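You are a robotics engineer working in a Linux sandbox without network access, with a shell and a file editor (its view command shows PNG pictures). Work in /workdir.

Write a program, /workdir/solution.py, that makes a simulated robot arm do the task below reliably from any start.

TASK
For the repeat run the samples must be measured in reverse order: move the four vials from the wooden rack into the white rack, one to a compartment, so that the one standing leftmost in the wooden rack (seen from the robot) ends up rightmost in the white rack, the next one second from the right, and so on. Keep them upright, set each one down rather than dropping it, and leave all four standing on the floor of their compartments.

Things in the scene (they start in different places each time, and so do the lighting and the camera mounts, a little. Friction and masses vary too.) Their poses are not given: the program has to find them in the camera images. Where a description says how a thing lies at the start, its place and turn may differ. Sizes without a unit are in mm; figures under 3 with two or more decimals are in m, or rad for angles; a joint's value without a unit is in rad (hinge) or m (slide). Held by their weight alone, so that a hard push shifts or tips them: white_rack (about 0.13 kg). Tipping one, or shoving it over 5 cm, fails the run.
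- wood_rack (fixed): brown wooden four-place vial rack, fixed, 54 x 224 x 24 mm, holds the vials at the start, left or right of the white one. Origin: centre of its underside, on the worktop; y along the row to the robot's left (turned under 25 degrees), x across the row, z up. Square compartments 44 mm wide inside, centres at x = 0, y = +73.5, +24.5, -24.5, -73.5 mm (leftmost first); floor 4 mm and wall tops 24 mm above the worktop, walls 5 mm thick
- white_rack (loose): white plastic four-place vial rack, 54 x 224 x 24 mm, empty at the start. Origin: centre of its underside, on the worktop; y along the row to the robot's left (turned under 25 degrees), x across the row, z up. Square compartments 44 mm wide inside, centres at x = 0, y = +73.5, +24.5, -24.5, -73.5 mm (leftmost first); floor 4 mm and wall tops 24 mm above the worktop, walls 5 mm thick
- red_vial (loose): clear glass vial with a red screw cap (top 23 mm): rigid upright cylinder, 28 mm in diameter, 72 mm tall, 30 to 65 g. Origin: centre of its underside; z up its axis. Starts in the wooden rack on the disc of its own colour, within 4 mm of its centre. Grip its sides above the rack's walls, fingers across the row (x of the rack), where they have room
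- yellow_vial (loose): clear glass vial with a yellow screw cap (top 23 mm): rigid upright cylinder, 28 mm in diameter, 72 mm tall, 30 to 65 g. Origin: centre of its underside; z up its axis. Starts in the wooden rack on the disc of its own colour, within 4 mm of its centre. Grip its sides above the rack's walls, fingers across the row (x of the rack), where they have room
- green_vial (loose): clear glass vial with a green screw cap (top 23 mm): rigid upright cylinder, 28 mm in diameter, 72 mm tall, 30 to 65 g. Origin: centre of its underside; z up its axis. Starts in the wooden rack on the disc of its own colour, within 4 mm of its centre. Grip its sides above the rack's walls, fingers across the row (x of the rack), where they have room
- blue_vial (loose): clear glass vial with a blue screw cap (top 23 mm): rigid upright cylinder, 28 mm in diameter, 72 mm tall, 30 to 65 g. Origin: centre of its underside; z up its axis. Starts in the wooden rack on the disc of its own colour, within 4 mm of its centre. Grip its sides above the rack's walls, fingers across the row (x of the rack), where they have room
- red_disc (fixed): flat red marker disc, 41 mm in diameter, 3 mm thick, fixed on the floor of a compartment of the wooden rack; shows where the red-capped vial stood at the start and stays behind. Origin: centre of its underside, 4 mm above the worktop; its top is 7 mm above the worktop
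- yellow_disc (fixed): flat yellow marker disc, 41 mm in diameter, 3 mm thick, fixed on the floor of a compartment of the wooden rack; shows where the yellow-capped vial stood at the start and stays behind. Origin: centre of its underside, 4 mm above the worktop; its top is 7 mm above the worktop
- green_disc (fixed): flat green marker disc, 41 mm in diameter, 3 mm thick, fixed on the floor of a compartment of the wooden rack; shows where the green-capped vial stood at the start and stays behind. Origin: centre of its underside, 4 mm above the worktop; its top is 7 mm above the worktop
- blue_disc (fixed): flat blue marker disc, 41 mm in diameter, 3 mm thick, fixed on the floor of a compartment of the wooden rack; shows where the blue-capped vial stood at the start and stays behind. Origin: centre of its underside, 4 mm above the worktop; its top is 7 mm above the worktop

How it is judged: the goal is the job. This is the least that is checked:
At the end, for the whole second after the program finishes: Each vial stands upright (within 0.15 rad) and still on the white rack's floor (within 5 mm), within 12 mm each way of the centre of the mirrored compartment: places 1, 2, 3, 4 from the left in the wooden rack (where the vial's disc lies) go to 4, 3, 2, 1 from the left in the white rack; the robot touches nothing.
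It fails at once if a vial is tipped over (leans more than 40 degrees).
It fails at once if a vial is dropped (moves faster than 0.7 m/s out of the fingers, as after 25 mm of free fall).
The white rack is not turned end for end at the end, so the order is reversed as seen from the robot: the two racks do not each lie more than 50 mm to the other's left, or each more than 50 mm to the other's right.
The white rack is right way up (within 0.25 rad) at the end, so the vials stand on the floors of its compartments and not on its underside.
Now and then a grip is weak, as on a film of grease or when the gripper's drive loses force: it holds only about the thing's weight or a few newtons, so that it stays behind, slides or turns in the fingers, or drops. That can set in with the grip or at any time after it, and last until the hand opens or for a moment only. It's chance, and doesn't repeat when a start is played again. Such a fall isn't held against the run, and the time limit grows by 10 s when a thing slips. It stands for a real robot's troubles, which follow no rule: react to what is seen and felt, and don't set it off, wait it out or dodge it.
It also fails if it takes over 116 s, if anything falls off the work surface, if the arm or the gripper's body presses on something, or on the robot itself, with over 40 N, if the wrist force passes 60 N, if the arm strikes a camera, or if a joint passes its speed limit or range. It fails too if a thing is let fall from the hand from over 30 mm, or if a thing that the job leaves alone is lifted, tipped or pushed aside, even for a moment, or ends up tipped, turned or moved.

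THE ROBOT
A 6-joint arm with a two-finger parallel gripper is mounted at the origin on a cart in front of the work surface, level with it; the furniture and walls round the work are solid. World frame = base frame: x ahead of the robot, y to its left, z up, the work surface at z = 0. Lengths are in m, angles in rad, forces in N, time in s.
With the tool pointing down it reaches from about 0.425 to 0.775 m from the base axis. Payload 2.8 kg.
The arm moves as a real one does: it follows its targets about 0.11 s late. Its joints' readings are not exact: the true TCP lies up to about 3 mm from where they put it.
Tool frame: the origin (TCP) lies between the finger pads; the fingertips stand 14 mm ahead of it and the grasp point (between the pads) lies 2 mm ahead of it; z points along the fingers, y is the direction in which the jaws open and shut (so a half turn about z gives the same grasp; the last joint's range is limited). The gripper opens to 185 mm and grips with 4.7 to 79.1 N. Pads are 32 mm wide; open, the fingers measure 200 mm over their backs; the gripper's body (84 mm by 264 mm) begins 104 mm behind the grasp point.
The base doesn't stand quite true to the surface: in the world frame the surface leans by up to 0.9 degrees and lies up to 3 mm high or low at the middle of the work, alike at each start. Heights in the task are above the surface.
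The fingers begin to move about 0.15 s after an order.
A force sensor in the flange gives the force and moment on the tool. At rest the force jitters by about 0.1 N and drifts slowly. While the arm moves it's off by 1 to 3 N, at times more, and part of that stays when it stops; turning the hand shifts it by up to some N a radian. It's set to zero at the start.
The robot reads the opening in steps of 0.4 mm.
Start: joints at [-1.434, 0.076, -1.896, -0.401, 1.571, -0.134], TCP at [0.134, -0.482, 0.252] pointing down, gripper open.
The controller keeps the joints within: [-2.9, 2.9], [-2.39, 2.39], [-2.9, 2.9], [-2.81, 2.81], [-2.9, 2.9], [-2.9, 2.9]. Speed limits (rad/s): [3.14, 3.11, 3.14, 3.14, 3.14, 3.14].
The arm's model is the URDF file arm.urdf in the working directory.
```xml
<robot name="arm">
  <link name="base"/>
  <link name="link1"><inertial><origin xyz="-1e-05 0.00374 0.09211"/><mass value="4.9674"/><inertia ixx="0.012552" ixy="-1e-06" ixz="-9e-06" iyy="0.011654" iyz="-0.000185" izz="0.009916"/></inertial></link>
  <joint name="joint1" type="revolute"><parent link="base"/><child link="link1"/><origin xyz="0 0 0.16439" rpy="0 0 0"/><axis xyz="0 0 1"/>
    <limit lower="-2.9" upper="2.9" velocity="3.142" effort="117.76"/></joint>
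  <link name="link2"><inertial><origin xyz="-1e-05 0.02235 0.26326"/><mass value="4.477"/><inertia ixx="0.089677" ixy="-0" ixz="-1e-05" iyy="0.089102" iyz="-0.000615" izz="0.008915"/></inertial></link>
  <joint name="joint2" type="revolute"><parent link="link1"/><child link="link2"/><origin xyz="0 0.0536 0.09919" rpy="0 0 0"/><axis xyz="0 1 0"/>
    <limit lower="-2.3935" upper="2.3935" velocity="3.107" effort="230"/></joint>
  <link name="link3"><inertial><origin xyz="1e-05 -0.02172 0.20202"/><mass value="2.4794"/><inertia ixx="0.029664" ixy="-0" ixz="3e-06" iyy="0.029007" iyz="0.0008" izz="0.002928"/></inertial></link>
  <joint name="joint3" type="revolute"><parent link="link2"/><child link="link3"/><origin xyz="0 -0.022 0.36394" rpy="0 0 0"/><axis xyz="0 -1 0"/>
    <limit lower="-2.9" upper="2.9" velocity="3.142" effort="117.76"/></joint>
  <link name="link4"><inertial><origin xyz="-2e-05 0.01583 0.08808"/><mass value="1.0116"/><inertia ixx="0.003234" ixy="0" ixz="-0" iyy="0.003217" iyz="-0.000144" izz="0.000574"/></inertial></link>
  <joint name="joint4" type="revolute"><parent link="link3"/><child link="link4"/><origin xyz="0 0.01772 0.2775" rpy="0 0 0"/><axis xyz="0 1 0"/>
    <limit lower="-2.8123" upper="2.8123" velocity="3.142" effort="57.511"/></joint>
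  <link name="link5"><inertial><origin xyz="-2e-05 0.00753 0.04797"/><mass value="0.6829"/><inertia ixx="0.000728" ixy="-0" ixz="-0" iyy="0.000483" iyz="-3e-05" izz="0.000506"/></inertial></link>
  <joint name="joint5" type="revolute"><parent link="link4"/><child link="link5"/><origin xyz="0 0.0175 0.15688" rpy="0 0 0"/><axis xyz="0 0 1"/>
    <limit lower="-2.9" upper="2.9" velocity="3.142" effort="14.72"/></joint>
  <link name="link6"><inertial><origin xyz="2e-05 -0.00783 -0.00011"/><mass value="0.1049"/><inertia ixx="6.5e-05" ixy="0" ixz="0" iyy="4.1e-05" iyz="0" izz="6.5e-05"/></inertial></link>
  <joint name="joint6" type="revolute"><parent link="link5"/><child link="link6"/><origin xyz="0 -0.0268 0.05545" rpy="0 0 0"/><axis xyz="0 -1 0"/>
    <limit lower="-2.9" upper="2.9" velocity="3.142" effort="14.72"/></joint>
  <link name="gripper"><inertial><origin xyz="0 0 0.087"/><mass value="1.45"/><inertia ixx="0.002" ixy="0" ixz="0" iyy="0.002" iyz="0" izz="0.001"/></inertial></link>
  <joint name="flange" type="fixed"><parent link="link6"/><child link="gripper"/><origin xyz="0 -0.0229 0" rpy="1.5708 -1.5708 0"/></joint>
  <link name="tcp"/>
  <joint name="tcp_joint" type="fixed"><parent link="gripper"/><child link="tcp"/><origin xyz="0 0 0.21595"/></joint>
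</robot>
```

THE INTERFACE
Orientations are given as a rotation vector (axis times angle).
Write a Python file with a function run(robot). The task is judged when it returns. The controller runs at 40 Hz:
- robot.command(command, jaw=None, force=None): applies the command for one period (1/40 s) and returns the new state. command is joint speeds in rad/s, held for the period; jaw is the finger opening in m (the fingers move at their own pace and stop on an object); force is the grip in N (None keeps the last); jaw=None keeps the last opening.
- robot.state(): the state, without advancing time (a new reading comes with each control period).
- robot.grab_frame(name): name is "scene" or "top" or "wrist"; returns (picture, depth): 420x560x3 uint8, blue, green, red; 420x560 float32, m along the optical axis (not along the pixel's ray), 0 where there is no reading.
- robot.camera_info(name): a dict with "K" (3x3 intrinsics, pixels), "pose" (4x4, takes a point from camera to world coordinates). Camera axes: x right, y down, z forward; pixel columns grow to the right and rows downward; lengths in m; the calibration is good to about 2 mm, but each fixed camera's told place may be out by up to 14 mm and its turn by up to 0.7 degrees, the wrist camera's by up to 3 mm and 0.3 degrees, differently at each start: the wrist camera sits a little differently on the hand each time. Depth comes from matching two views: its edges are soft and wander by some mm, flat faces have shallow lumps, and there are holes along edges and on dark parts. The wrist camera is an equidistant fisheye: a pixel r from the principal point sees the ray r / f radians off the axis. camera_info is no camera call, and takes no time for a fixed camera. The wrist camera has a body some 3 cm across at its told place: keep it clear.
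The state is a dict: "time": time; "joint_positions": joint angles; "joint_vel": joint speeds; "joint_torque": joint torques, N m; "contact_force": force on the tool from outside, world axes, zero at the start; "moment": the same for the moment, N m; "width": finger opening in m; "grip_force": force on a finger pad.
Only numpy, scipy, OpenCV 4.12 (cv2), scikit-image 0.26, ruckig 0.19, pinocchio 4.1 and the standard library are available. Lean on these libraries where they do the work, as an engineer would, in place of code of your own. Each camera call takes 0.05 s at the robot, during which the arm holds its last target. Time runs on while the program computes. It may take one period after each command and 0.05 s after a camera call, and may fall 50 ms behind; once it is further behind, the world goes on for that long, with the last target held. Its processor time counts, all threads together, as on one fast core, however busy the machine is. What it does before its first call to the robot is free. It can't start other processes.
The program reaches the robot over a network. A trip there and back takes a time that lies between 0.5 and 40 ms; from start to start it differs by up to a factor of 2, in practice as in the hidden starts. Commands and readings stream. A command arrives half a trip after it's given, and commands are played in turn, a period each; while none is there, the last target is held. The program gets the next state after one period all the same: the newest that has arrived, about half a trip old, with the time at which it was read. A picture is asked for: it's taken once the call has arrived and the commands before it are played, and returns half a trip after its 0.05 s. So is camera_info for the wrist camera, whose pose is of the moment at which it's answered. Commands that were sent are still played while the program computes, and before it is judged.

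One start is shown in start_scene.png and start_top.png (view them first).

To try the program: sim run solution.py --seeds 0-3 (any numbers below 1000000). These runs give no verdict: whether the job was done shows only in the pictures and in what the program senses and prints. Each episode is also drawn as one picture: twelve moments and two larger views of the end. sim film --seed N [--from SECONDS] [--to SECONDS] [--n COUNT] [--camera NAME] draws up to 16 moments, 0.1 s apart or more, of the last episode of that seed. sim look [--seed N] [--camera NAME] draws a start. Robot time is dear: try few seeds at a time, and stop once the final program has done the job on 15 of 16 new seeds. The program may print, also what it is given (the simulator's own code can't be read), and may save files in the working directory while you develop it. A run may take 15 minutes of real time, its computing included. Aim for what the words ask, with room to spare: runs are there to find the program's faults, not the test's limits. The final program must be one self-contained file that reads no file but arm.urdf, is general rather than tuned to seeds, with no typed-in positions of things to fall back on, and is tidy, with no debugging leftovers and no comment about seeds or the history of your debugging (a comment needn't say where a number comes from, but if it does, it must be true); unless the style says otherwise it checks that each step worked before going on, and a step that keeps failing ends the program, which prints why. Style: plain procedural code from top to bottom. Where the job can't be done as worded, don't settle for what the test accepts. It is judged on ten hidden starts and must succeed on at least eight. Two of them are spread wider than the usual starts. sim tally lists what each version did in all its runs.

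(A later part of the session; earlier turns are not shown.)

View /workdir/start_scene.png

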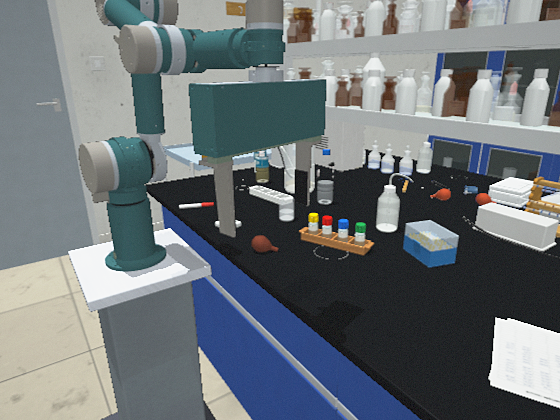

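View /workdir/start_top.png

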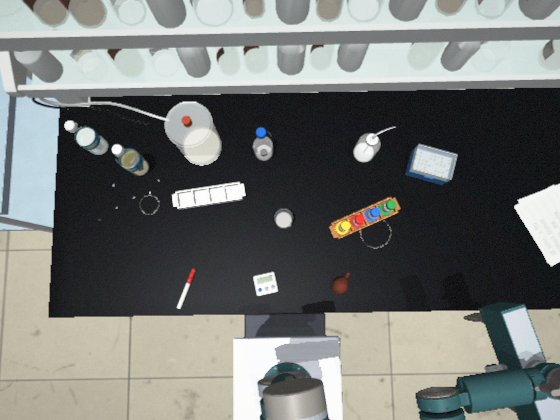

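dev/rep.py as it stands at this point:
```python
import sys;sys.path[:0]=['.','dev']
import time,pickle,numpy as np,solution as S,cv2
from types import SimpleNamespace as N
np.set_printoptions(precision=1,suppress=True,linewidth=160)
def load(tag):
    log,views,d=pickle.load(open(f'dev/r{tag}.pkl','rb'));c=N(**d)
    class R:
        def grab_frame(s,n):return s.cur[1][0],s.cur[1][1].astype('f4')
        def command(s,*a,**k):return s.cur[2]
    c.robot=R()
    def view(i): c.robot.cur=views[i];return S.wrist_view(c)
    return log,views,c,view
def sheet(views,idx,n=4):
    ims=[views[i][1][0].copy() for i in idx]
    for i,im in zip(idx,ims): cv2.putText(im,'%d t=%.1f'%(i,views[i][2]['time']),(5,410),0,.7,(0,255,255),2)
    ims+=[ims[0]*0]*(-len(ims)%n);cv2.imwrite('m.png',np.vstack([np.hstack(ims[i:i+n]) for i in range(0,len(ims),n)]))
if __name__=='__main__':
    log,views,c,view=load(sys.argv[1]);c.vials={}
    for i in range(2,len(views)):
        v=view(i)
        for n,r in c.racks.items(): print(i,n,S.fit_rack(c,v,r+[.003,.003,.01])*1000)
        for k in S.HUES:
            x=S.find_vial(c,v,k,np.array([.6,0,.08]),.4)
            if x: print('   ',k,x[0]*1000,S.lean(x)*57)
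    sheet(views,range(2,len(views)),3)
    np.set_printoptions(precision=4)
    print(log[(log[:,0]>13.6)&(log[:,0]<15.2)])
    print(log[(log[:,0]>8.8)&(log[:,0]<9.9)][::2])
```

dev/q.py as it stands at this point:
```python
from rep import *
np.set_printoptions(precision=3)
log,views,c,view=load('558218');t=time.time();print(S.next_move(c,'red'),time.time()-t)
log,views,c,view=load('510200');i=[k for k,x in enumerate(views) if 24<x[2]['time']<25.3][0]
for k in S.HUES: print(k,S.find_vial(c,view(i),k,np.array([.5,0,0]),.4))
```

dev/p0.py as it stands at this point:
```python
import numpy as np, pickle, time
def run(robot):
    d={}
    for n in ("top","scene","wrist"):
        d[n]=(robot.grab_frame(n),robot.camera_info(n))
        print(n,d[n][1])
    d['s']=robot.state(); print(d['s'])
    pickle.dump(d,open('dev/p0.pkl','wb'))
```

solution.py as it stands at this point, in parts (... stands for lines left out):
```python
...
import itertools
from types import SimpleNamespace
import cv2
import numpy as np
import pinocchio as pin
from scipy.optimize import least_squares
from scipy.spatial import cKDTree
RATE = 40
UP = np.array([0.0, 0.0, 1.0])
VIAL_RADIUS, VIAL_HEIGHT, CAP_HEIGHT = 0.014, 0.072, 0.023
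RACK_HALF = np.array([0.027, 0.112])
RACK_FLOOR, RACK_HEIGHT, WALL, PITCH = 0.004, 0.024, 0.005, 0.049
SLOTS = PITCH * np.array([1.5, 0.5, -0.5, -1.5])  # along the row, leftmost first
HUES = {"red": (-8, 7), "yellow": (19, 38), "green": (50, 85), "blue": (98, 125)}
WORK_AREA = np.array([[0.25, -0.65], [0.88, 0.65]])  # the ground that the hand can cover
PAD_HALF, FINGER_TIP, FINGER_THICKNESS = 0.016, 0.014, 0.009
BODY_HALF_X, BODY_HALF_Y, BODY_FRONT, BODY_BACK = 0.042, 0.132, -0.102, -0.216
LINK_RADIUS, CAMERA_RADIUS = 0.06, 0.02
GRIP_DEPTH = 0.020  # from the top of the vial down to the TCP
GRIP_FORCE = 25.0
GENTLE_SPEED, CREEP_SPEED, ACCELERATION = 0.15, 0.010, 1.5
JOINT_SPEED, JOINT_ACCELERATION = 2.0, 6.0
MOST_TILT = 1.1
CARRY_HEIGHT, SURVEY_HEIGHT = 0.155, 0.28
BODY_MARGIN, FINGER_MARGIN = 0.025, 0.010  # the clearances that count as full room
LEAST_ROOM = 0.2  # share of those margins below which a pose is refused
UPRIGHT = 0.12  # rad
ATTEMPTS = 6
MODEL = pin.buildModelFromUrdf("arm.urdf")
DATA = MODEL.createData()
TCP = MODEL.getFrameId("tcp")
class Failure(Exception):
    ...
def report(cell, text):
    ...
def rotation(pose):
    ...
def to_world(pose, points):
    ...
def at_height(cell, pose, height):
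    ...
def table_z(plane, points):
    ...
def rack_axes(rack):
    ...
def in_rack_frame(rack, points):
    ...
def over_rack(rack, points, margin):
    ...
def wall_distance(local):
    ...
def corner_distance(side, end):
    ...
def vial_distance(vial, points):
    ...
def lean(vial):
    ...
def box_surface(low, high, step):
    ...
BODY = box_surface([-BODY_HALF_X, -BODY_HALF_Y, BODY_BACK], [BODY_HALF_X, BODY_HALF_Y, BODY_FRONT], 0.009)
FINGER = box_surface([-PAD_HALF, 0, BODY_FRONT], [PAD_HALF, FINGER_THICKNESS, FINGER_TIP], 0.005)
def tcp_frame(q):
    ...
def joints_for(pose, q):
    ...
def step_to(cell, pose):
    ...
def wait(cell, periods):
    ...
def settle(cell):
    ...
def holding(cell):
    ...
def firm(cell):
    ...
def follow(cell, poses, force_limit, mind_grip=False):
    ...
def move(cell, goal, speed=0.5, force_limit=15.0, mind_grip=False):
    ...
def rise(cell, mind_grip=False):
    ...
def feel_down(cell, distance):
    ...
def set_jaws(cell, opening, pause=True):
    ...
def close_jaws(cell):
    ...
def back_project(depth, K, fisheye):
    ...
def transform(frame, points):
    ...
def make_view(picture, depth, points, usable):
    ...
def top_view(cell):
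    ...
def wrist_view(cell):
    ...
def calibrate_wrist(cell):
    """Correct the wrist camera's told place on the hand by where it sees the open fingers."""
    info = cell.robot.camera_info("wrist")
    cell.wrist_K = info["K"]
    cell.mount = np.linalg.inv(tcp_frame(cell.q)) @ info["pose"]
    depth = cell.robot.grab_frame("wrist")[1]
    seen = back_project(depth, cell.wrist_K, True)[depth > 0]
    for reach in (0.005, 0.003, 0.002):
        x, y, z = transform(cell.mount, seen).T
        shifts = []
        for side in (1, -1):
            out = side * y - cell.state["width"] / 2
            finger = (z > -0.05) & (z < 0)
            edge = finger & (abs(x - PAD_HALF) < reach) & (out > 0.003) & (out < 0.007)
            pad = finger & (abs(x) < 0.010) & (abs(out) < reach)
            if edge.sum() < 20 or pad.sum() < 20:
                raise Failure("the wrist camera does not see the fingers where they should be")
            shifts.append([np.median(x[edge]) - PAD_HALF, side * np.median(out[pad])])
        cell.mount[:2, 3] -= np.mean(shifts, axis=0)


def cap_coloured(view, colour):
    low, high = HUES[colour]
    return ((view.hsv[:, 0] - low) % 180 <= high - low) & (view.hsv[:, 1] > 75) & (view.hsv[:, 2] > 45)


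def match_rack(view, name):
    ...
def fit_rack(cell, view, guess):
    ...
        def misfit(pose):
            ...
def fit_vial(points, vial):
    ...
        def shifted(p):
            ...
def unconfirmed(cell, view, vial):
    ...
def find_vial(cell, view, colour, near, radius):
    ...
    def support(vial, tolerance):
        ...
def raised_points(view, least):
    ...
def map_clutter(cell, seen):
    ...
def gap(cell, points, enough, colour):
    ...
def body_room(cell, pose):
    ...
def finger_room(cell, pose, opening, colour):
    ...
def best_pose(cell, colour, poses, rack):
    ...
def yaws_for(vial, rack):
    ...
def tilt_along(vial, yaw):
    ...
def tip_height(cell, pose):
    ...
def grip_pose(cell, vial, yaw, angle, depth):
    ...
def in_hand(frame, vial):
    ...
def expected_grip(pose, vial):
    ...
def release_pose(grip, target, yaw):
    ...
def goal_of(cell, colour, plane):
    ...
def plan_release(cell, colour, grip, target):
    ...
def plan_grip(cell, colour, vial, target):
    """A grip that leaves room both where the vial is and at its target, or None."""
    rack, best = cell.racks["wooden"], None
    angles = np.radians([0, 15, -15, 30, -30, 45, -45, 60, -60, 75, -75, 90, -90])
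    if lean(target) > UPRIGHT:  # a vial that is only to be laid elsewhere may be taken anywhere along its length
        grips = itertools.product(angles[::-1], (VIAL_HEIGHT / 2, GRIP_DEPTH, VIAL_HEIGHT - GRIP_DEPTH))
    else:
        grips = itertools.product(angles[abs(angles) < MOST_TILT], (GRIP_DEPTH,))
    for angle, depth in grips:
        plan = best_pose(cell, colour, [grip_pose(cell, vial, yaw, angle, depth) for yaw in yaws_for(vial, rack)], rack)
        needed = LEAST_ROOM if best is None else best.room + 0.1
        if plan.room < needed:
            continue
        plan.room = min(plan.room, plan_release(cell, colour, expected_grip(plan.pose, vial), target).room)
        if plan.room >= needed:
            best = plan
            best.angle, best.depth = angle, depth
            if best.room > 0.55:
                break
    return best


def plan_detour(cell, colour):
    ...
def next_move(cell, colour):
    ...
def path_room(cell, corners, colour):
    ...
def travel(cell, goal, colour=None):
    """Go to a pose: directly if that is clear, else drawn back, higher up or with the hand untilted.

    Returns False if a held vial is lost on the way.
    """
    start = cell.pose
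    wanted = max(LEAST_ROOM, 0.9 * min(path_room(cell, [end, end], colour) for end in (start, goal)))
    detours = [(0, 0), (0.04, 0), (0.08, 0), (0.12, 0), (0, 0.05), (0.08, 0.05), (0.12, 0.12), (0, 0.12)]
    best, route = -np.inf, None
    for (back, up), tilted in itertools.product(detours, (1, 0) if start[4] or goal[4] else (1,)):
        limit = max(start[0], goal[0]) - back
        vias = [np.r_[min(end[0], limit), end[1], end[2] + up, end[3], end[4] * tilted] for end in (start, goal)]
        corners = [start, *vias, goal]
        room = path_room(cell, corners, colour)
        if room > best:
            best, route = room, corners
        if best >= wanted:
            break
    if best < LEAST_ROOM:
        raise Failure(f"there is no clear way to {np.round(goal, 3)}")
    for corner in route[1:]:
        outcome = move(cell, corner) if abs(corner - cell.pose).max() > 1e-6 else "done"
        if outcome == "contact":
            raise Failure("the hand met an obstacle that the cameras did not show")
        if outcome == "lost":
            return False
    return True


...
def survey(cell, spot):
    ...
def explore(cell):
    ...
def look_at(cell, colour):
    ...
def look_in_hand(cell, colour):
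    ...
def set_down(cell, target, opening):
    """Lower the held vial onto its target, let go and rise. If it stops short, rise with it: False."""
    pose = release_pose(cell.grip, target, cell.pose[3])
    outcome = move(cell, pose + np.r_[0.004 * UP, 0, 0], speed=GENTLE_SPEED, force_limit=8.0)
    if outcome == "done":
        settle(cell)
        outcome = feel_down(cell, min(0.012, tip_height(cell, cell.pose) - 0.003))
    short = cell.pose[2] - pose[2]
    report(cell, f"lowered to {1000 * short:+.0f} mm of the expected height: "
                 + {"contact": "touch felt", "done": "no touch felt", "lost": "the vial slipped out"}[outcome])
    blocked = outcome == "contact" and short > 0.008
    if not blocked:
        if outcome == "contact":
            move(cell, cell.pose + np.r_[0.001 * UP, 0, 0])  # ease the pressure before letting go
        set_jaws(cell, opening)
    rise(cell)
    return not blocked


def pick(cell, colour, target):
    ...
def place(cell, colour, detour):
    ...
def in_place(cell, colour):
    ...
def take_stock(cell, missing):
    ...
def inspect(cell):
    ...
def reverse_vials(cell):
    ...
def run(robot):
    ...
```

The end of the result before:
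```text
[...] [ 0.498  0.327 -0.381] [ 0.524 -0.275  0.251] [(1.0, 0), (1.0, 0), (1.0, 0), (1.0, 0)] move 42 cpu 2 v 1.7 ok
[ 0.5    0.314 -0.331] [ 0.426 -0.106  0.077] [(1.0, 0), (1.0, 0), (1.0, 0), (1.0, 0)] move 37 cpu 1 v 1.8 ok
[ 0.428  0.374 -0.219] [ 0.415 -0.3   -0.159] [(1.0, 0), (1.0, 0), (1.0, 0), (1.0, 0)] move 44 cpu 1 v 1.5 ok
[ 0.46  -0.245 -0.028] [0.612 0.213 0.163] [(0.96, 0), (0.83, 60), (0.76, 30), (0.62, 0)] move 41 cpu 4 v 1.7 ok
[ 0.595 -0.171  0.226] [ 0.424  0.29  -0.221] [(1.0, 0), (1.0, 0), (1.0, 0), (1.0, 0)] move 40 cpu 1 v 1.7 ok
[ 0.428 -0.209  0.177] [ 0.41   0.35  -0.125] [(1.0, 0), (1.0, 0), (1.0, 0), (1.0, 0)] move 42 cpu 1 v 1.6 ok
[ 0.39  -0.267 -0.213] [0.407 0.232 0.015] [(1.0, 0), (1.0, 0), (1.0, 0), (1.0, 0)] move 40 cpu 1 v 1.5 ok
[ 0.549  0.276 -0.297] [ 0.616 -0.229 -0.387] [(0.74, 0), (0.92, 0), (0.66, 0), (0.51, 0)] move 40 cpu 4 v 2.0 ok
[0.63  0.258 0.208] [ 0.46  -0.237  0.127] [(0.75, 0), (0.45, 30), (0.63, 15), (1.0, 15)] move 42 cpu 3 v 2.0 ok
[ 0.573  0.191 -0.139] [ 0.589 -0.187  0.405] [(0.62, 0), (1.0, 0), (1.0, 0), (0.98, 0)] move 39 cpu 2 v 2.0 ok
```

```bash
cd /workdir; python3 - <<'E'
s=open('solution.py').read()
def rep(a,b):
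    global s
    assert s.count(a)==1,a
    s=s.replace(a,b)
rep('''    for angle, depth in grips:
''','''    for angle, depth in grips:
        if best is not None and lean(vial) <= UPRIGHT and abs(angle) > MOST_TILT / 2:
            break  # a standing vial is gripped at a steep angle only as a last resort
''')
rep('''        if outcome == "contact":
            raise Failure("the hand met''','''        if outcome == "contact":
            report(cell, "a jolt was felt on the way; going on slowly")
            settle(cell)
            outcome = move(cell, corner, speed=GENTLE_SPEED, force_limit=8.0)
        if outcome == "contact":
            raise Failure("the hand met''')
open('solution.py','w').write(s)
E
cat > dev/q.py <<'E'
from rep import *
import glob,itertools
np.set_printoptions(precision=1)
d0=pickle.load(open('dev/p0.pkl','rb'));out=[]
for dx in itertools.product((-.004,.004),repeat=3):
    class R:
        def grab_frame(s,n):return d0['wrist'][0]
        def camera_info(s,n):
            i=dict(d0['wrist'][1]);i['pose']=i['pose'].copy();i['pose'][:3,3]+=dx;return i
    c=N(robot=R(),state=d0['s'],q=d0['s']['joint_positions']);S.calibrate_wrist(c);out.append(c.mount[:2,3]*1000)
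print(np.array(out).T)
from scipy.ndimage import uniform_filter1d as u
for f in sorted(glob.glob('dev/r*.pkl')):
    l,v,d=pickle.load(open(f,'rb'));F=u(l[:,1:4],3,axis=0);free=u((l[:,5]>0)*1.,13)<1e-6;low=l[:,8]<.125
    a=np.linalg.norm(F,axis=1)
    print(f,'empty low %.1f'%a[free&low].max(),'holding mid %.1f'%a[~free&low&(l[:,8]>.068)].max(),'high %.1f'%a[~low].max(),d['mount'][:2,3]*1000)
E
OMP_NUM_THREADS=1 python3 dev/q.py; python3 -m pyflakes solution.py; awk 'length>120' solution.py; sed -n '/steps of the job/,$p' solution.py
```

```text
    keep = np.flatnonzero((view.height > 0.011) & (view.height < RACK_HEIGHT + 0.004) & over_rack(guess, view.points, 0.02))
# ---------------------------------------------------------------- steps of the job

def survey(cell, spot):
    """A wrist view of a spot from high up, the shut fingers standing off to the robot's side."""
    set_jaws(cell, 0.004, pause=False)
    for back in (0.07, 0.11, 0.15, 0.19, 0.03, -0.01, -0.05):
        pose = at_height(cell, np.r_[spot[0] - back, spot[1] + 0.08, 0, -np.pi / 2, 0], SURVEY_HEIGHT)
        if min(body_room(cell, pose), body_room(cell, pose + [0.03, 0, 0, 0, 0])) > 0.99:
            travel(cell, pose)
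            return wrist_view(cell)
    raise Failure(f"the wrist camera cannot be brought over {np.round(spot[:2], 3)}")


def explore(cell):
    """Find the racks, the vials in their order, and the clutter."""
    top = top_view(cell)
    rough = {name: match_rack(top, name) for name in ("wooden", "white")}
    cell.table, cell.racks = top.plane, dict(rough)
    from_top = raised_points(top, 0.025)
    map_clutter(cell, from_top)

    views = {}
    for name in sorted(rough, key=lambda name: rough[name][1]):
        aside, over = survey(cell, rough[name][:2] - [0, 0.11]), survey(cell, rough[name][:2] + [0, 0.02])
        views[name] = [over, aside]
        cell.racks[name] = fit_rack(cell, over, match_rack(over, name))
        if np.linalg.norm(cell.racks[name][:2] - rough[name][:2]) > 0.05:
            raise Failure(f"the cameras disagree on where the {name} rack is")
        report(cell, f"{name} rack at {np.round(cell.racks[name], 3)}")
    all_views = views["wooden"] + views["white"]
    cell.table = np.mean([view.plane for view in all_views], axis=0)
    from_top[:, :2] += np.mean([cell.racks[name][:2] - rough[name][:2] for name in rough], axis=0)
    map_clutter(cell, np.vstack([from_top] + [raised_points(view, 0.008) for view in all_views]))

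    wooden = cell.racks["wooden"]
    for colour in HUES:
        for view in views["wooden"]:
            vial = find_vial(cell, view, colour, np.r_[wooden[:2], VIAL_HEIGHT], RACK_HALF[1])
            if vial is not None and lean(vial) < UPRIGHT:
                cell.vials[colour] = vial
                break
        else:
            raise Failure(f"no {colour} vial is seen standing in the wooden rack")
    cell.order = sorted(HUES, key=lambda colour: -in_rack_frame(wooden, cell.vials[colour][0])[1])
    report(cell, f"vials from the left: {', '.join(cell.order)}")


def look_at(cell, colour):
    """Measure a vial again where it was last seen; False if it is not there."""
    vial = find_vial(cell, wrist_view(cell), colour, cell.vials[colour][0], 0.05)
    if vial is not None:
        cell.vials[colour] = vial
    return vial is not None


def look_in_hand(cell, colour):
    """Measure the held vial. Returns the view and how far the vial has shifted (None if gone)."""
    view = wrist_view(cell)
    vial = find_vial(cell, view, colour, to_world(cell.pose, cell.grip[0]), 0.06)
    if not holding(cell):
        return view, None
    if vial is None:
        return view, 0.0
    top, axis = in_hand(view.frame, vial)
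    if axis @ cell.grip[1] > np.cos(0.06):  # within the noise of the measurement
        top, axis = top + (cell.grip[1] - axis) * VIAL_HEIGHT / 3, cell.grip[1]
    shift = np.linalg.norm(top - cell.grip[0])
    cell.grip = top, axis
    return view, shift


def set_down(cell, target, opening):
    """Lower the held vial onto its target, let go and rise. If it stops short, rise with it: False."""
    pose = release_pose(cell.grip, target, cell.pose[3])
    outcome = move(cell, pose + np.r_[0.004 * UP, 0, 0], speed=GENTLE_SPEED, force_limit=8.0)
    if outcome == "done":
        settle(cell)
        outcome = feel_down(cell, min(0.012, tip_height(cell, cell.pose) - 0.003))
    short = cell.pose[2] - pose[2]
    report(cell, f"lowered to {1000 * short:+.0f} mm of the expected height: "
                 + {"contact": "touch felt", "done": "no touch felt", "lost": "the vial slipped out"}[outcome])
    blocked = outcome == "contact" and short > 0.008
    if not blocked:
        if outcome == "contact":
            move(cell, cell.pose + np.r_[0.001 * UP, 0, 0])  # ease the pressure before letting go
        set_jaws(cell, opening)
    rise(cell)
    return not blocked


def pick(cell, colour, target):
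    """Grip a vial and lift it. Returns what went wrong, or None."""
    for _ in range(ATTEMPTS):
        before = cell.vials[colour]
        plan = plan_grip(cell, colour, before, target)
        if plan is None:
            return "there is no room to grip it"
        set_jaws(cell, plan.opening, pause=False)
        travel(cell, at_height(cell, plan.pose, CARRY_HEIGHT))
        if not look_at(cell, colour):
            return "it is not where it was seen"
        vial = cell.vials[colour]
        if np.linalg.norm(vial[0] - before[0]) < 0.005 and vial[1] @ before[1] > np.cos(UPRIGHT):
            break
    else:
        return "it does not keep still"

    pose = grip_pose(cell, vial, plan.pose[3], plan.angle, plan.depth)
    report(cell, f"{colour}: gripping at {np.round(pose, 3)}, room {plan.room:.2f}")
    move(cell, at_height(cell, pose, CARRY_HEIGHT))
    if move(cell, pose, speed=GENTLE_SPEED, force_limit=8.0) == "contact":
        if cell.pose[2] - pose[2] > 0.006:
            rise(cell)
            return "the hand met something on its way down"
        move(cell, cell.pose + np.r_[0.003 * UP, 0, 0])
    settle(cell)
    if not close_jaws(cell):
        rise(cell)
        return "the fingers did not get a firm hold"

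    cell.grip = expected_grip(cell.pose, vial)
    del cell.vials[colour]
    outcome = rise(cell, mind_grip=True)
    if outcome == "contact":
        raise Failure(f"the {colour} vial is caught on something")
    shift = None if outcome == "lost" else look_in_hand(cell, colour)[1]
    if shift is None:
        set_jaws(cell, plan.opening)
        return "it slipped out while being lifted"
    if outcome == "weak" or shift > 0.006:
        if set_down(cell, vial, plan.opening):
            return f"put back, as the grip was weak (it slid {1000 * shift:.0f} mm)"
    return None


def place(cell, colour, detour):
    """Set the held vial down in its compartment, or on its detour. Returns what went wrong, or None."""
    for _ in range(ATTEMPTS):
        if not holding(cell):
            return "it fell from the fingers"
        plan = plan_release(cell, colour, cell.grip, detour or goal_of(cell, colour, cell.table))
        if plan.room < LEAST_ROOM:
            raise Failure(f"there is no room for the hand to set the {colour} vial down")
        if not travel(cell, at_height(cell, plan.pose, CARRY_HEIGHT), colour):
            return "it fell from the fingers"
        view, shift = look_in_hand(cell, colour)
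        if shift is None:
            return "it fell from the fingers"
        if not detour:
            cell.racks["white"] = fit_rack(cell, view, cell.racks["white"])
        target = detour or goal_of(cell, colour, view.plane)
        pose = release_pose(cell.grip, target, cell.pose[3])
        if np.linalg.norm(pose[:2] - plan.pose[:2]) > 0.006 or abs(pose[4] - plan.pose[4]) > 0.05:
            continue
        report(cell, f"{colour}: releasing at {np.round(pose, 3)}, room {plan.room:.2f}")
        move(cell, at_height(cell, pose, CARRY_HEIGHT))
        if set_down(cell, target, plan.opening):
            cell.vials[colour] = target
            if not look_at(cell, colour):
                return "it is not where it was set down"
            return None if detour or in_place(cell, colour) else "it does not stand in its compartment"
    raise Failure(f"the {colour} vial cannot be set down")


def in_place(cell, colour):
    vial = cell.vials[colour]
    error = vial[0] + (UP - vial[1]) * VIAL_HEIGHT / 2 - goal_of(cell, colour, cell.table)[0]
    return (lean(vial) < UPRIGHT and abs(error[2]) < 0.005
            and abs(error[:2] @ rack_axes(cell.racks["white"])).max() < 0.011)


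def take_stock(cell, missing):
    """After a mishap, look from above until the missing vial is found, and update all else seen."""
    here, white, wooden = cell.pose[:2].copy(), cell.racks["white"], cell.racks["wooden"]
    cell.vials.pop(missing, None)
    set_jaws(cell, 0.048)
    if cell.pose[2] < table_z(cell.table, cell.pose) + CARRY_HEIGHT - 0.005:
        rise(cell)
    for spot in (here, white[:2], wooden[:2], (white[:2] + wooden[:2]) / 2):
        view = survey(cell, spot)
        cell.racks["white"] = fit_rack(cell, view, cell.racks["white"])
        for colour in cell.order:
            near, radius = (np.r_[spot, 0], 0.4) if colour == missing else (cell.vials[colour][0], 0.1)
            vial = find_vial(cell, view, colour, near, radius)
            if vial is not None:
                cell.vials[colour] = vial
        if missing in cell.vials:
            top = cell.vials[missing][0]
            report(cell, f"{missing}: found at {np.round(top, 3)}, leaning {lean(cell.vials[missing]):.2f} rad")
            return
    raise Failure(f"the {missing} vial cannot be found")


def inspect(cell):
    """Measure the white rack and all four vials afresh."""
    view = survey(cell, cell.racks["white"])
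    cell.racks["white"] = fit_rack(cell, view, cell.racks["white"])
    for colour in cell.order:
        vial = find_vial(cell, view, colour, cell.vials[colour][0], 0.1)
        if vial is None:
            take_stock(cell, colour)
        else:
            cell.vials[colour] = vial


def reverse_vials(cell):
    calibrate_wrist(cell)
    explore(cell)
    tries = dict.fromkeys(cell.order, 0)
    while True:
        if all(in_place(cell, colour) for colour in cell.order):
            inspect(cell)
        waiting = [colour for colour in cell.order if not in_place(cell, colour)]
        if not waiting:
            return
        fallen = [colour for colour in waiting if lean(cell.vials[colour]) > UPRIGHT]
        colour, detour = next_move(cell, (fallen or waiting)[0])
        tries[colour] += 1
        if tries[colour] > ATTEMPTS:
            raise Failure(f"the {colour} vial is not in its compartment after {ATTEMPTS} tries")
        trouble = pick(cell, colour, detour or goal_of(cell, colour, cell.table)) or place(cell, colour, detour)
        report(cell, f"{colour}: {trouble or ('moved to a clear spot' if detour else 'in place')}")
        if trouble:
            take_stock(cell, colour)


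def run(robot):
    state = robot.state()
    q = np.array(state["joint_positions"])
    frame = tcp_frame(q)
    cell = SimpleNamespace(robot=robot, state=state, q=q, opening=state["width"], grip=None,
                           pose=np.r_[frame[:3, 3], np.arctan2(frame[1, 0], frame[0, 0]), 0],
                           mount=None, wrist_K=None, table=None, clutter=None, racks={}, vials={}, order=[])
    try:
        reverse_vials(cell)
        report(cell, "done: all four vials stand in the white rack in reverse order")
    except Failure as reason:
        report(cell, f"stopped: {reason}")
Traceback (most recent call last):
  File "/workdir/dev/q.py", line 10, in <module>
    c=N(robot=R(),state=d0['s'],q=d0['s']['joint_positions']);S.calibrate_wrist(c);out.append(c.mount[:2,3]*1000)
                                                              ~~~~~~~~~~~~~~~~~^^^
  File "/workdir/solution.py", line 316, in calibrate_wrist
    raise Failure("the wrist camera does not see the fingers where they should be")
solution.Failure: the wrist camera does not see the fingers where they should be
```

```bash
cd /workdir; python3 - <<'E'
s=open('solution.py').read()
i=s.index("    for reach in (0.005, 0.003, 0.002):");j=s.index("def cap_coloured")
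s=s[:i]+'''    for reach in (0.02, 0.003, 0.002):
        x, y, z = transform(cell.mount, seen).T
        shifts = []
        for side in (1, -1):
            out = side * y - cell.state["width"] / 2
            finger = (z > -0.045) & (z < 0)
            edge = finger & (abs(x - PAD_HALF) < reach) & (abs(out - 0.005) < reach)
            pad = finger & (abs(x) < 0.010) & (abs(out) < reach)
            if edge.sum() < 20 or pad.sum() < 20:
                raise Failure("the wrist camera does not see the fingers where they should be")
            front = np.percentile(x[edge], 90 if reach > FINGER_THICKNESS else 50)  # at first the pad is mixed in
            shifts.append([front - PAD_HALF, side * np.median(out[pad])])
        cell.mount[:2, 3] -= np.mean(shifts, axis=0)


'''+s[j:]
s=s.replace('''    keep = np.flatnonzero((view.height > 0.011) & (view.height < RACK_HEIGHT + 0.004) & over_rack(guess, view.points, 0.02))
''','''    wall_high = (view.height > 0.011) & (view.height < RACK_HEIGHT + 0.004)
    keep = np.flatnonzero(wall_high & over_rack(guess, view.points, 0.02))
''')
open('solution.py','w').write(s)
E
sed -i 's/(-.004,.004)/(-.006,.006)/' dev/q.py; OMP_NUM_THREADS=1 python3 dev/q.py
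```

```text
[[81.6 81.6 81.6 81.6 81.6 81.6 81.6 81.6]
 [ 6.1  6.1  6.1  6.1  6.1  6.1  6.1  6.1]]
dev/r455289.pkl empty low 1.7 holding mid 1.9 high 3.0 [80.6  7.7]
dev/r456299.pkl empty low 3.4 holding mid 3.3 high 4.2 [81.2  7.4]
dev/r479278.pkl empty low 2.4 holding mid 2.2 high 6.2 [84.1  7. ]
dev/r486178.pkl empty low 4.5 holding mid 4.5 high 4.4 [82.7  8.4]
dev/r497200.pkl empty low 1.2 holding mid 1.5 high 3.5 [82.9  9.4]
dev/r510200.pkl empty low 1.6 holding mid 2.1 high 6.3 [80.9  7.7]
dev/r513264.pkl empty low 1.7 holding mid 1.8 high 3.2 [83.5  9.3]
dev/r520275.pkl empty low 4.5 holding mid 4.4 high 5.9 [82.4  8.2]
dev/r552237.pkl empty low 5.7 holding mid 5.1 high 5.4 [79.9  6.7]
dev/r554210.pkl empty low 3.1 holding mid 3.0 high 3.9 [82.9  8.2]
dev/r557223.pkl empty low 1.8 holding mid 2.8 high 3.7 [82.9  6.2]
dev/r558218.pkl empty low 2.7 holding mid 2.9 high 4.5 [84.1  6.4]
dev/r561196.pkl empty low 4.9 holding mid 9.0 high 5.9 [81.5  5.8]
dev/r575223.pkl empty low 4.9 holding mid 4.7 high 6.0 [83.8  7.7]
dev/r577247.pkl empty low 3.2 holding mid 3.6 high 3.5 [80.9  4.8]
dev/r608175.pkl empty low 2.2 holding mid 2.5 high 2.8 [83.1  7.1]
dev/r613235.pkl empty low 3.6 holding mid 3.1 high 4.0 [81.7  6.2]
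dev/r614235.pkl empty low 4.8 holding mid 4.5 high 6.1 [81.7  6.2]
dev/r615226.pkl empty low 3.3 holding mid 2.9 high 4.5 [79.1  9.3]
dev/r630212.pkl empty low 4.6 holding mid 5.2 high 5.2 [79.4  7.1]
```

```bash
cd /workdir; sim run solution.py --seeds 2001-2008 > dev/f1.txt; grep -v "to -[012] mm.*: touch felt\|releasing\|gripping\|: in place\|printed\|drawn" dev/f1.txt
```

```text
seed 2001: ran (58.07 s, 3.41 s of it while the program computed)
  peaks (forces smoothed over 0.04 s; joint_speed as a share of its limit): {'wrist_N': 11.8, 'joint_speed': 0.45}
       3.6 s  wooden rack at [ 0.52  -0.183  0.36 ]
       6.5 s  white rack at [0.449 0.269 0.22 ]
       6.5 s  vials from the left: red, green, yellow, blue
      56.6 s  done: all four vials stand in the white rack in reverse order
seed 2002: ran (77.6 s, 7.21 s of it while the program computed)
  peaks (forces smoothed over 0.04 s; joint_speed as a share of its limit): {'wrist_N': 8.1, 'joint_speed': 0.63}
       3.2 s  wooden rack at [ 0.442 -0.281 -0.284]
       6.5 s  white rack at [ 0.575  0.273 -0.271]
       6.5 s  vials from the left: red, green, blue, yellow
      27.6 s  lowered to -8 mm of the expected height: no touch felt
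      29.2 s  green: put back, as the grip was weak (it slid 1 mm)
      30.5 s  green: found at [ 0.453 -0.257  0.083], leaning 0.02 rad
      76.1 s  done: all four vials stand in the white rack in reverse order
seed 2003: ran (60.55 s, 3.28 s of it while the program computed)
  peaks (forces smoothed over 0.04 s; joint_speed as a share of its limit): {'wrist_N': 10.7, 'joint_speed': 0.56}
       3.3 s  wooden rack at [ 0.528 -0.279  0.393]
       6.4 s  white rack at [ 0.451  0.263 -0.215]
       6.4 s  vials from the left: green, yellow, blue, red
      59.0 s  done: all four vials stand in the white rack in reverse order
seed 2004: ran (67.29 s, 4.63 s of it while the program computed)
  peaks (forces smoothed over 0.04 s; joint_speed as a share of its limit): {'wrist_N': 8.63, 'joint_speed': 0.63}
       3.1 s  wooden rack at [ 0.428 -0.32   0.127]
       6.6 s  white rack at [0.539 0.3   0.034]
       6.6 s  vials from the left: green, blue, yellow, red
      65.8 s  done: all four vials stand in the white rack in reverse order
seed 2005: ran (65.37 s, 3.34 s of it while the program computed)
  peaks (forces smoothed over 0.04 s; joint_speed as a share of its limit): {'wrist_N': 10.27, 'joint_speed': 0.45}
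       3.5 s  white rack at [ 0.509 -0.17   0.142]
       6.4 s  wooden rack at [0.472 0.287 0.31 ]
       6.4 s  vials from the left: yellow, blue, red, green
      37.4 s  lowered to -8 mm of the expected height: no touch felt
      39.1 s  red: put back, as the grip was weak (it slid 1 mm)
      40.3 s  red: found at [0.483 0.268 0.078], leaning 0.03 rad
      63.9 s  done: all four vials stand in the white rack in reverse order
seed 2006: ran (56.41 s, 3.21 s of it while the program computed)
  peaks (forces smoothed over 0.04 s; joint_speed as a share of its limit): {'wrist_N': 10.12, 'joint_speed': 0.45}
       3.4 s  white rack at [ 0.484 -0.243 -0.08 ]
       6.2 s  wooden rack at [ 0.483  0.214 -0.116]
       6.2 s  vials from the left: green, red, yellow, blue
      54.9 s  done: all four vials stand in the white rack in reverse order
seed 2007: ran (55.82 s, 3.19 s of it while the program computed)
  peaks (forces smoothed over 0.04 s; joint_speed as a share of its limit): {'wrist_N': 13.71, 'joint_speed': 0.56}
       3.7 s  wooden rack at [ 0.61  -0.2    0.121]
       6.2 s  white rack at [ 0.438  0.132 -0.32 ]
       6.2 s  vials from the left: blue, red, yellow, green
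      54.3 s  done: all four vials stand in the white rack in reverse order
seed 2008: ran (53.44 s, 3.39 s of it while the program computed)
  peaks (forces smoothed over 0.04 s; joint_speed as a share of its limit): {'wrist_N': 8.36, 'joint_speed': 0.59}
       3.5 s  wooden rack at [ 0.533 -0.19  -0.396]
       5.8 s  white rack at [0.567 0.109 0.346]
       5.8 s  vials from the left: red, yellow, blue, green
      51.9 s  done: all four vials stand in the white rack in reverse order
8 run
```

```bash
cd /workdir; sim run solution.py --seeds 2009-2016 > dev/f2.txt; grep -v "to -[012] mm.*: touch felt\|releasing\|gripping\|: in place\|printed\|drawn" dev/f2.txt; python3 - <<'E'
import cv2,numpy as np,glob
ims=[]
for s in range(2001,2017):
    im=cv2.imread(glob.glob(f'pics/film_*_{s}.png')[0])[675:]
    o=np.hstack([im[20:320,150:450],im[90:390,680:1080]]);cv2.putText(o,str(s),(5,290),0,.8,(0,255,255),2);ims.append(o)
ims+=[ims[0]*0]*2
cv2.imwrite('m.png',np.vstack([np.hstack(ims[i:i+3]) for i in range(0,18,3)]))
E
sim tally solution.py
```

View /workdir/m.png

```text
seed 2009: ran (60.08 s, 3.05 s of it while the program computed)
  peaks (forces smoothed over 0.04 s; joint_speed as a share of its limit): {'wrist_N': 9.4, 'joint_speed': 0.47}
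       2.9 s  white rack at [ 0.432 -0.314 -0.166]
       6.4 s  wooden rack at [ 0.482  0.307 -0.061]
       6.4 s  vials from the left: green, yellow, blue, red
      58.6 s  done: all four vials stand in the white rack in reverse order
seed 2010: ran (57.45 s, 3.76 s of it while the program computed)
  peaks (forces smoothed over 0.04 s; joint_speed as a share of its limit): {'wrist_N': 10.35, 'joint_speed': 0.61}
       3.3 s  white rack at [ 0.513 -0.208  0.288]
       6.2 s  wooden rack at [ 0.53   0.264 -0.209]
       6.2 s  vials from the left: red, blue, yellow, green
      55.9 s  done: all four vials stand in the white rack in reverse order
seed 2011: ran (67.74 s, 5.49 s of it while the program computed)
  peaks (forces smoothed over 0.04 s; joint_speed as a share of its limit): {'wrist_N': 9.37, 'joint_speed': 0.63}
       3.6 s  wooden rack at [ 0.576 -0.238 -0.218]
       6.3 s  white rack at [0.573 0.173 0.316]
       6.3 s  vials from the left: blue, red, green, yellow
      25.3 s  lowered to -8 mm of the expected height: no touch felt
      27.0 s  red: put back, as the grip was weak (it slid 1 mm)
      28.2 s  red: found at [ 0.581 -0.215  0.08 ], leaning 0.02 rad
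      66.2 s  done: all four vials stand in the white rack in reverse order
seed 2012: ran (58.53 s, 3.08 s of it while the program computed)
  peaks (forces smoothed over 0.04 s; joint_speed as a share of its limit): {'wrist_N': 8.41, 'joint_speed': 0.45}
       3.1 s  white rack at [ 0.484 -0.286 -0.059]
       6.1 s  wooden rack at [ 0.449  0.259 -0.175]
       6.1 s  vials from the left: blue, red, green, yellow
      57.0 s  done: all four vials stand in the white rack in reverse order
seed 2013: ran (57.89 s, 4.82 s of it while the program computed)
  peaks (forces smoothed over 0.04 s; joint_speed as a share of its limit): {'wrist_N': 8.75, 'joint_speed': 0.44}
       3.5 s  wooden rack at [ 0.516 -0.181  0.35 ]
       6.1 s  white rack at [0.581 0.236 0.362]
       6.1 s  vials from the left: green, red, yellow, blue
      56.4 s  done: all four vials stand in the white rack in reverse order
seed 2014: ran (60.21 s, 6.87 s of it while the program computed)
  peaks (forces smoothed over 0.04 s; joint_speed as a share of its limit): {'wrist_N': 11.07, 'joint_speed': 0.58}
       3.4 s  white rack at [ 0.455 -0.169  0.208]
       6.1 s  wooden rack at [0.623 0.226 0.02 ]
       6.1 s  vials from the left: green, yellow, red, blue
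      58.7 s  done: all four vials stand in the white rack in reverse order
seed 2015: ran (57.53 s, 3.55 s of it while the program computed)
  peaks (forces smoothed over 0.04 s; joint_speed as a share of its limit): {'wrist_N': 10.2, 'joint_speed': 0.44}
       3.3 s  wooden rack at [ 0.52  -0.285  0.368]
       6.2 s  white rack at [0.497 0.18  0.283]
       6.2 s  vials from the left: yellow, blue, green, red
      56.0 s  done: all four vials stand in the white rack in reverse order
seed 2016: ran (78.68 s, 11.54 s of it while the program computed)
  peaks (forces smoothed over 0.04 s; joint_speed as a share of its limit): {'wrist_N': 8.21, 'joint_speed': 0.63}
       3.5 s  wooden rack at [ 0.557 -0.277 -0.085]
       6.5 s  white rack at [0.608 0.26  0.002]
       6.5 s  vials from the left: red, green, blue, yellow
      27.7 s  lowered to -8 mm of the expected height: no touch felt
      29.3 s  green: put back, as the grip was weak (it slid 1 mm)
      32.4 s  green: found at [ 0.56  -0.25   0.083], leaning 0.04 rad
      77.2 s  done: all four vials stand in the white rack in reverse order
8 run
versions 1-1: 1 runs
version 2, dev/p1.py: 1 runs, on seeds 9; peak wrist force 9 N, highest fall 0 mm
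version 3, dev/t.py: 1 runs, on seeds 9; peak wrist force 8 N, highest fall 0 mm
version 4, dev/t.py: 1 runs, on seeds 9; peak wrist force 9 N, highest fall 0 mm
version 5, dev/t.py: 3 runs, on seeds 4,48,69; peak wrist force 8 N, highest fall 0 mm
version 6, dev/t.py: 7 runs, on seeds 69,100-105; peak wrist force 12 N, highest fall 0 mm
version 7, dev/t.py: 1 runs, on seeds 3; peak wrist force 4 N, highest fall 67 mm
version 8, dev/t.py: 1 runs, on seeds 3; peak wrist force 13 N, highest fall 76 mm
version 9, dev/t.py: 4 runs, on seeds 1-2,5,7; peak wrist force 26 N, highest fall 80 mm
version 10, dev/t.py: 2 runs, on seeds 10-11; peak wrist force 12 N, highest fall 75 mm
version 11, dev/t.py: 2 runs, on seeds 8,12; peak wrist force 16 N, highest fall 63 mm
version 12, dev/t.py: 2 runs, on seeds 11,13; peak wrist force 12 N, highest fall 75 mm
version 13, solution.py as it stands: 16 runs, on seeds 2001-2016; peak wrist force 14 N, highest fall 0 mm
```

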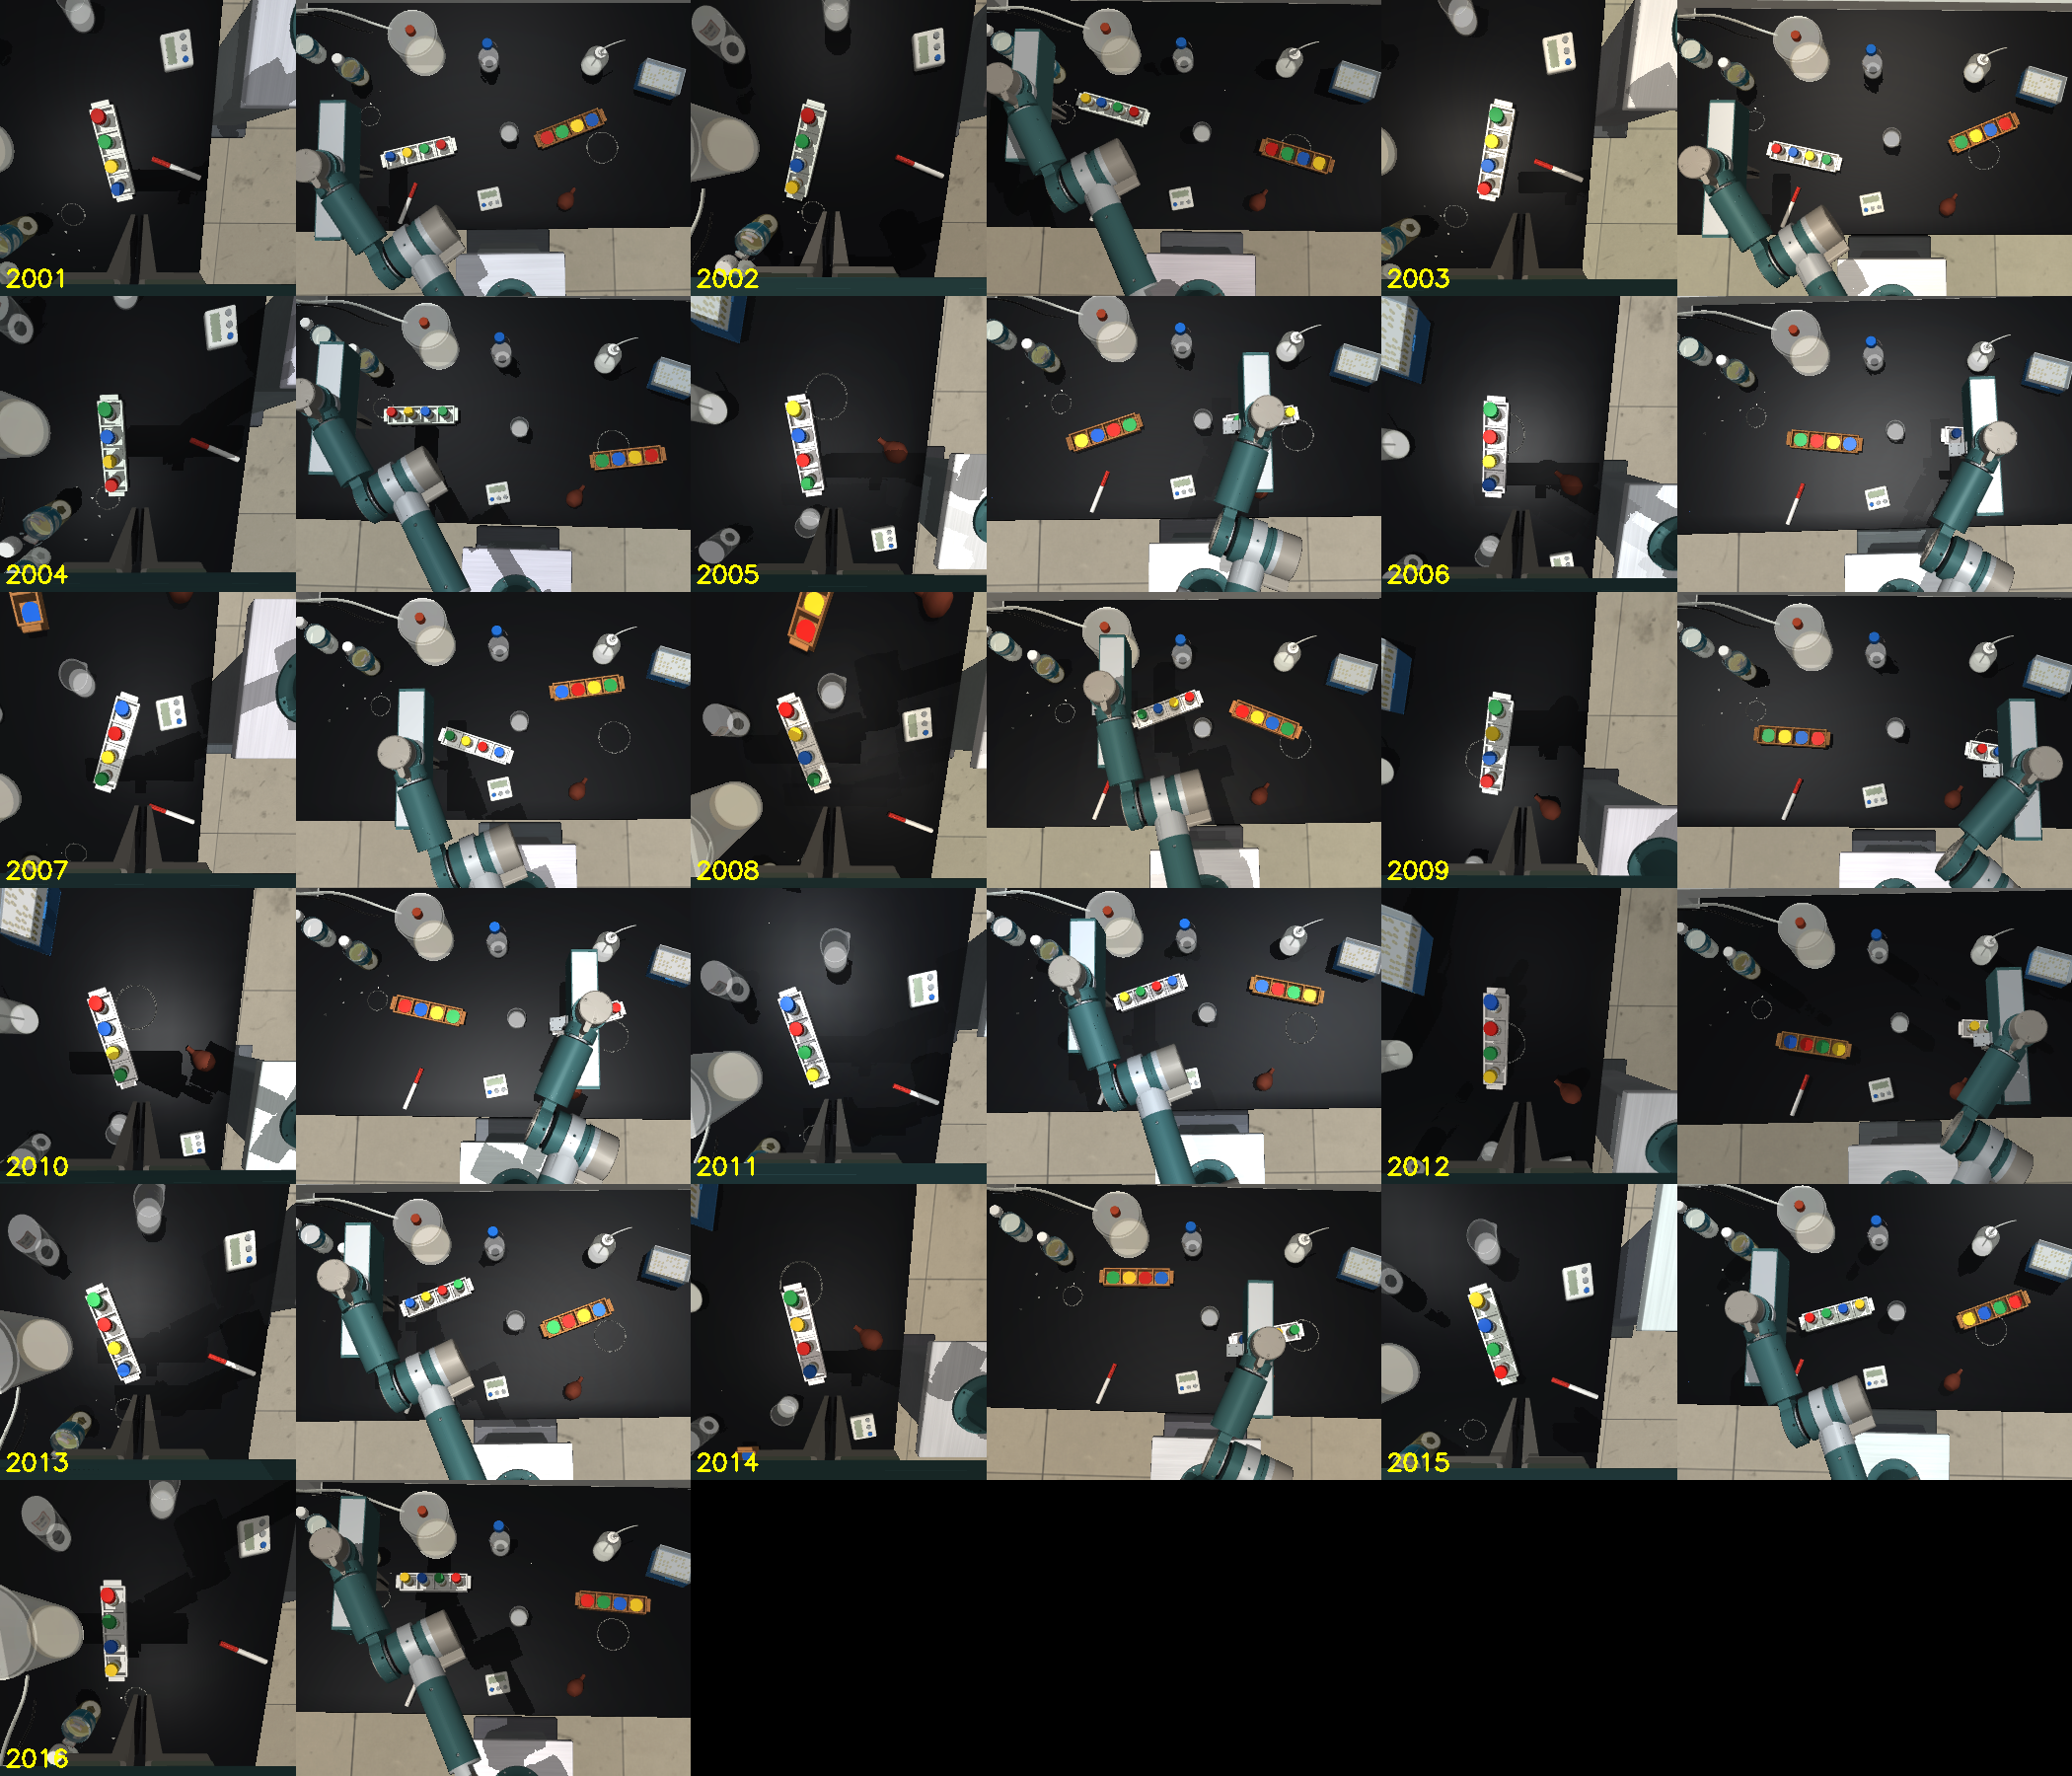

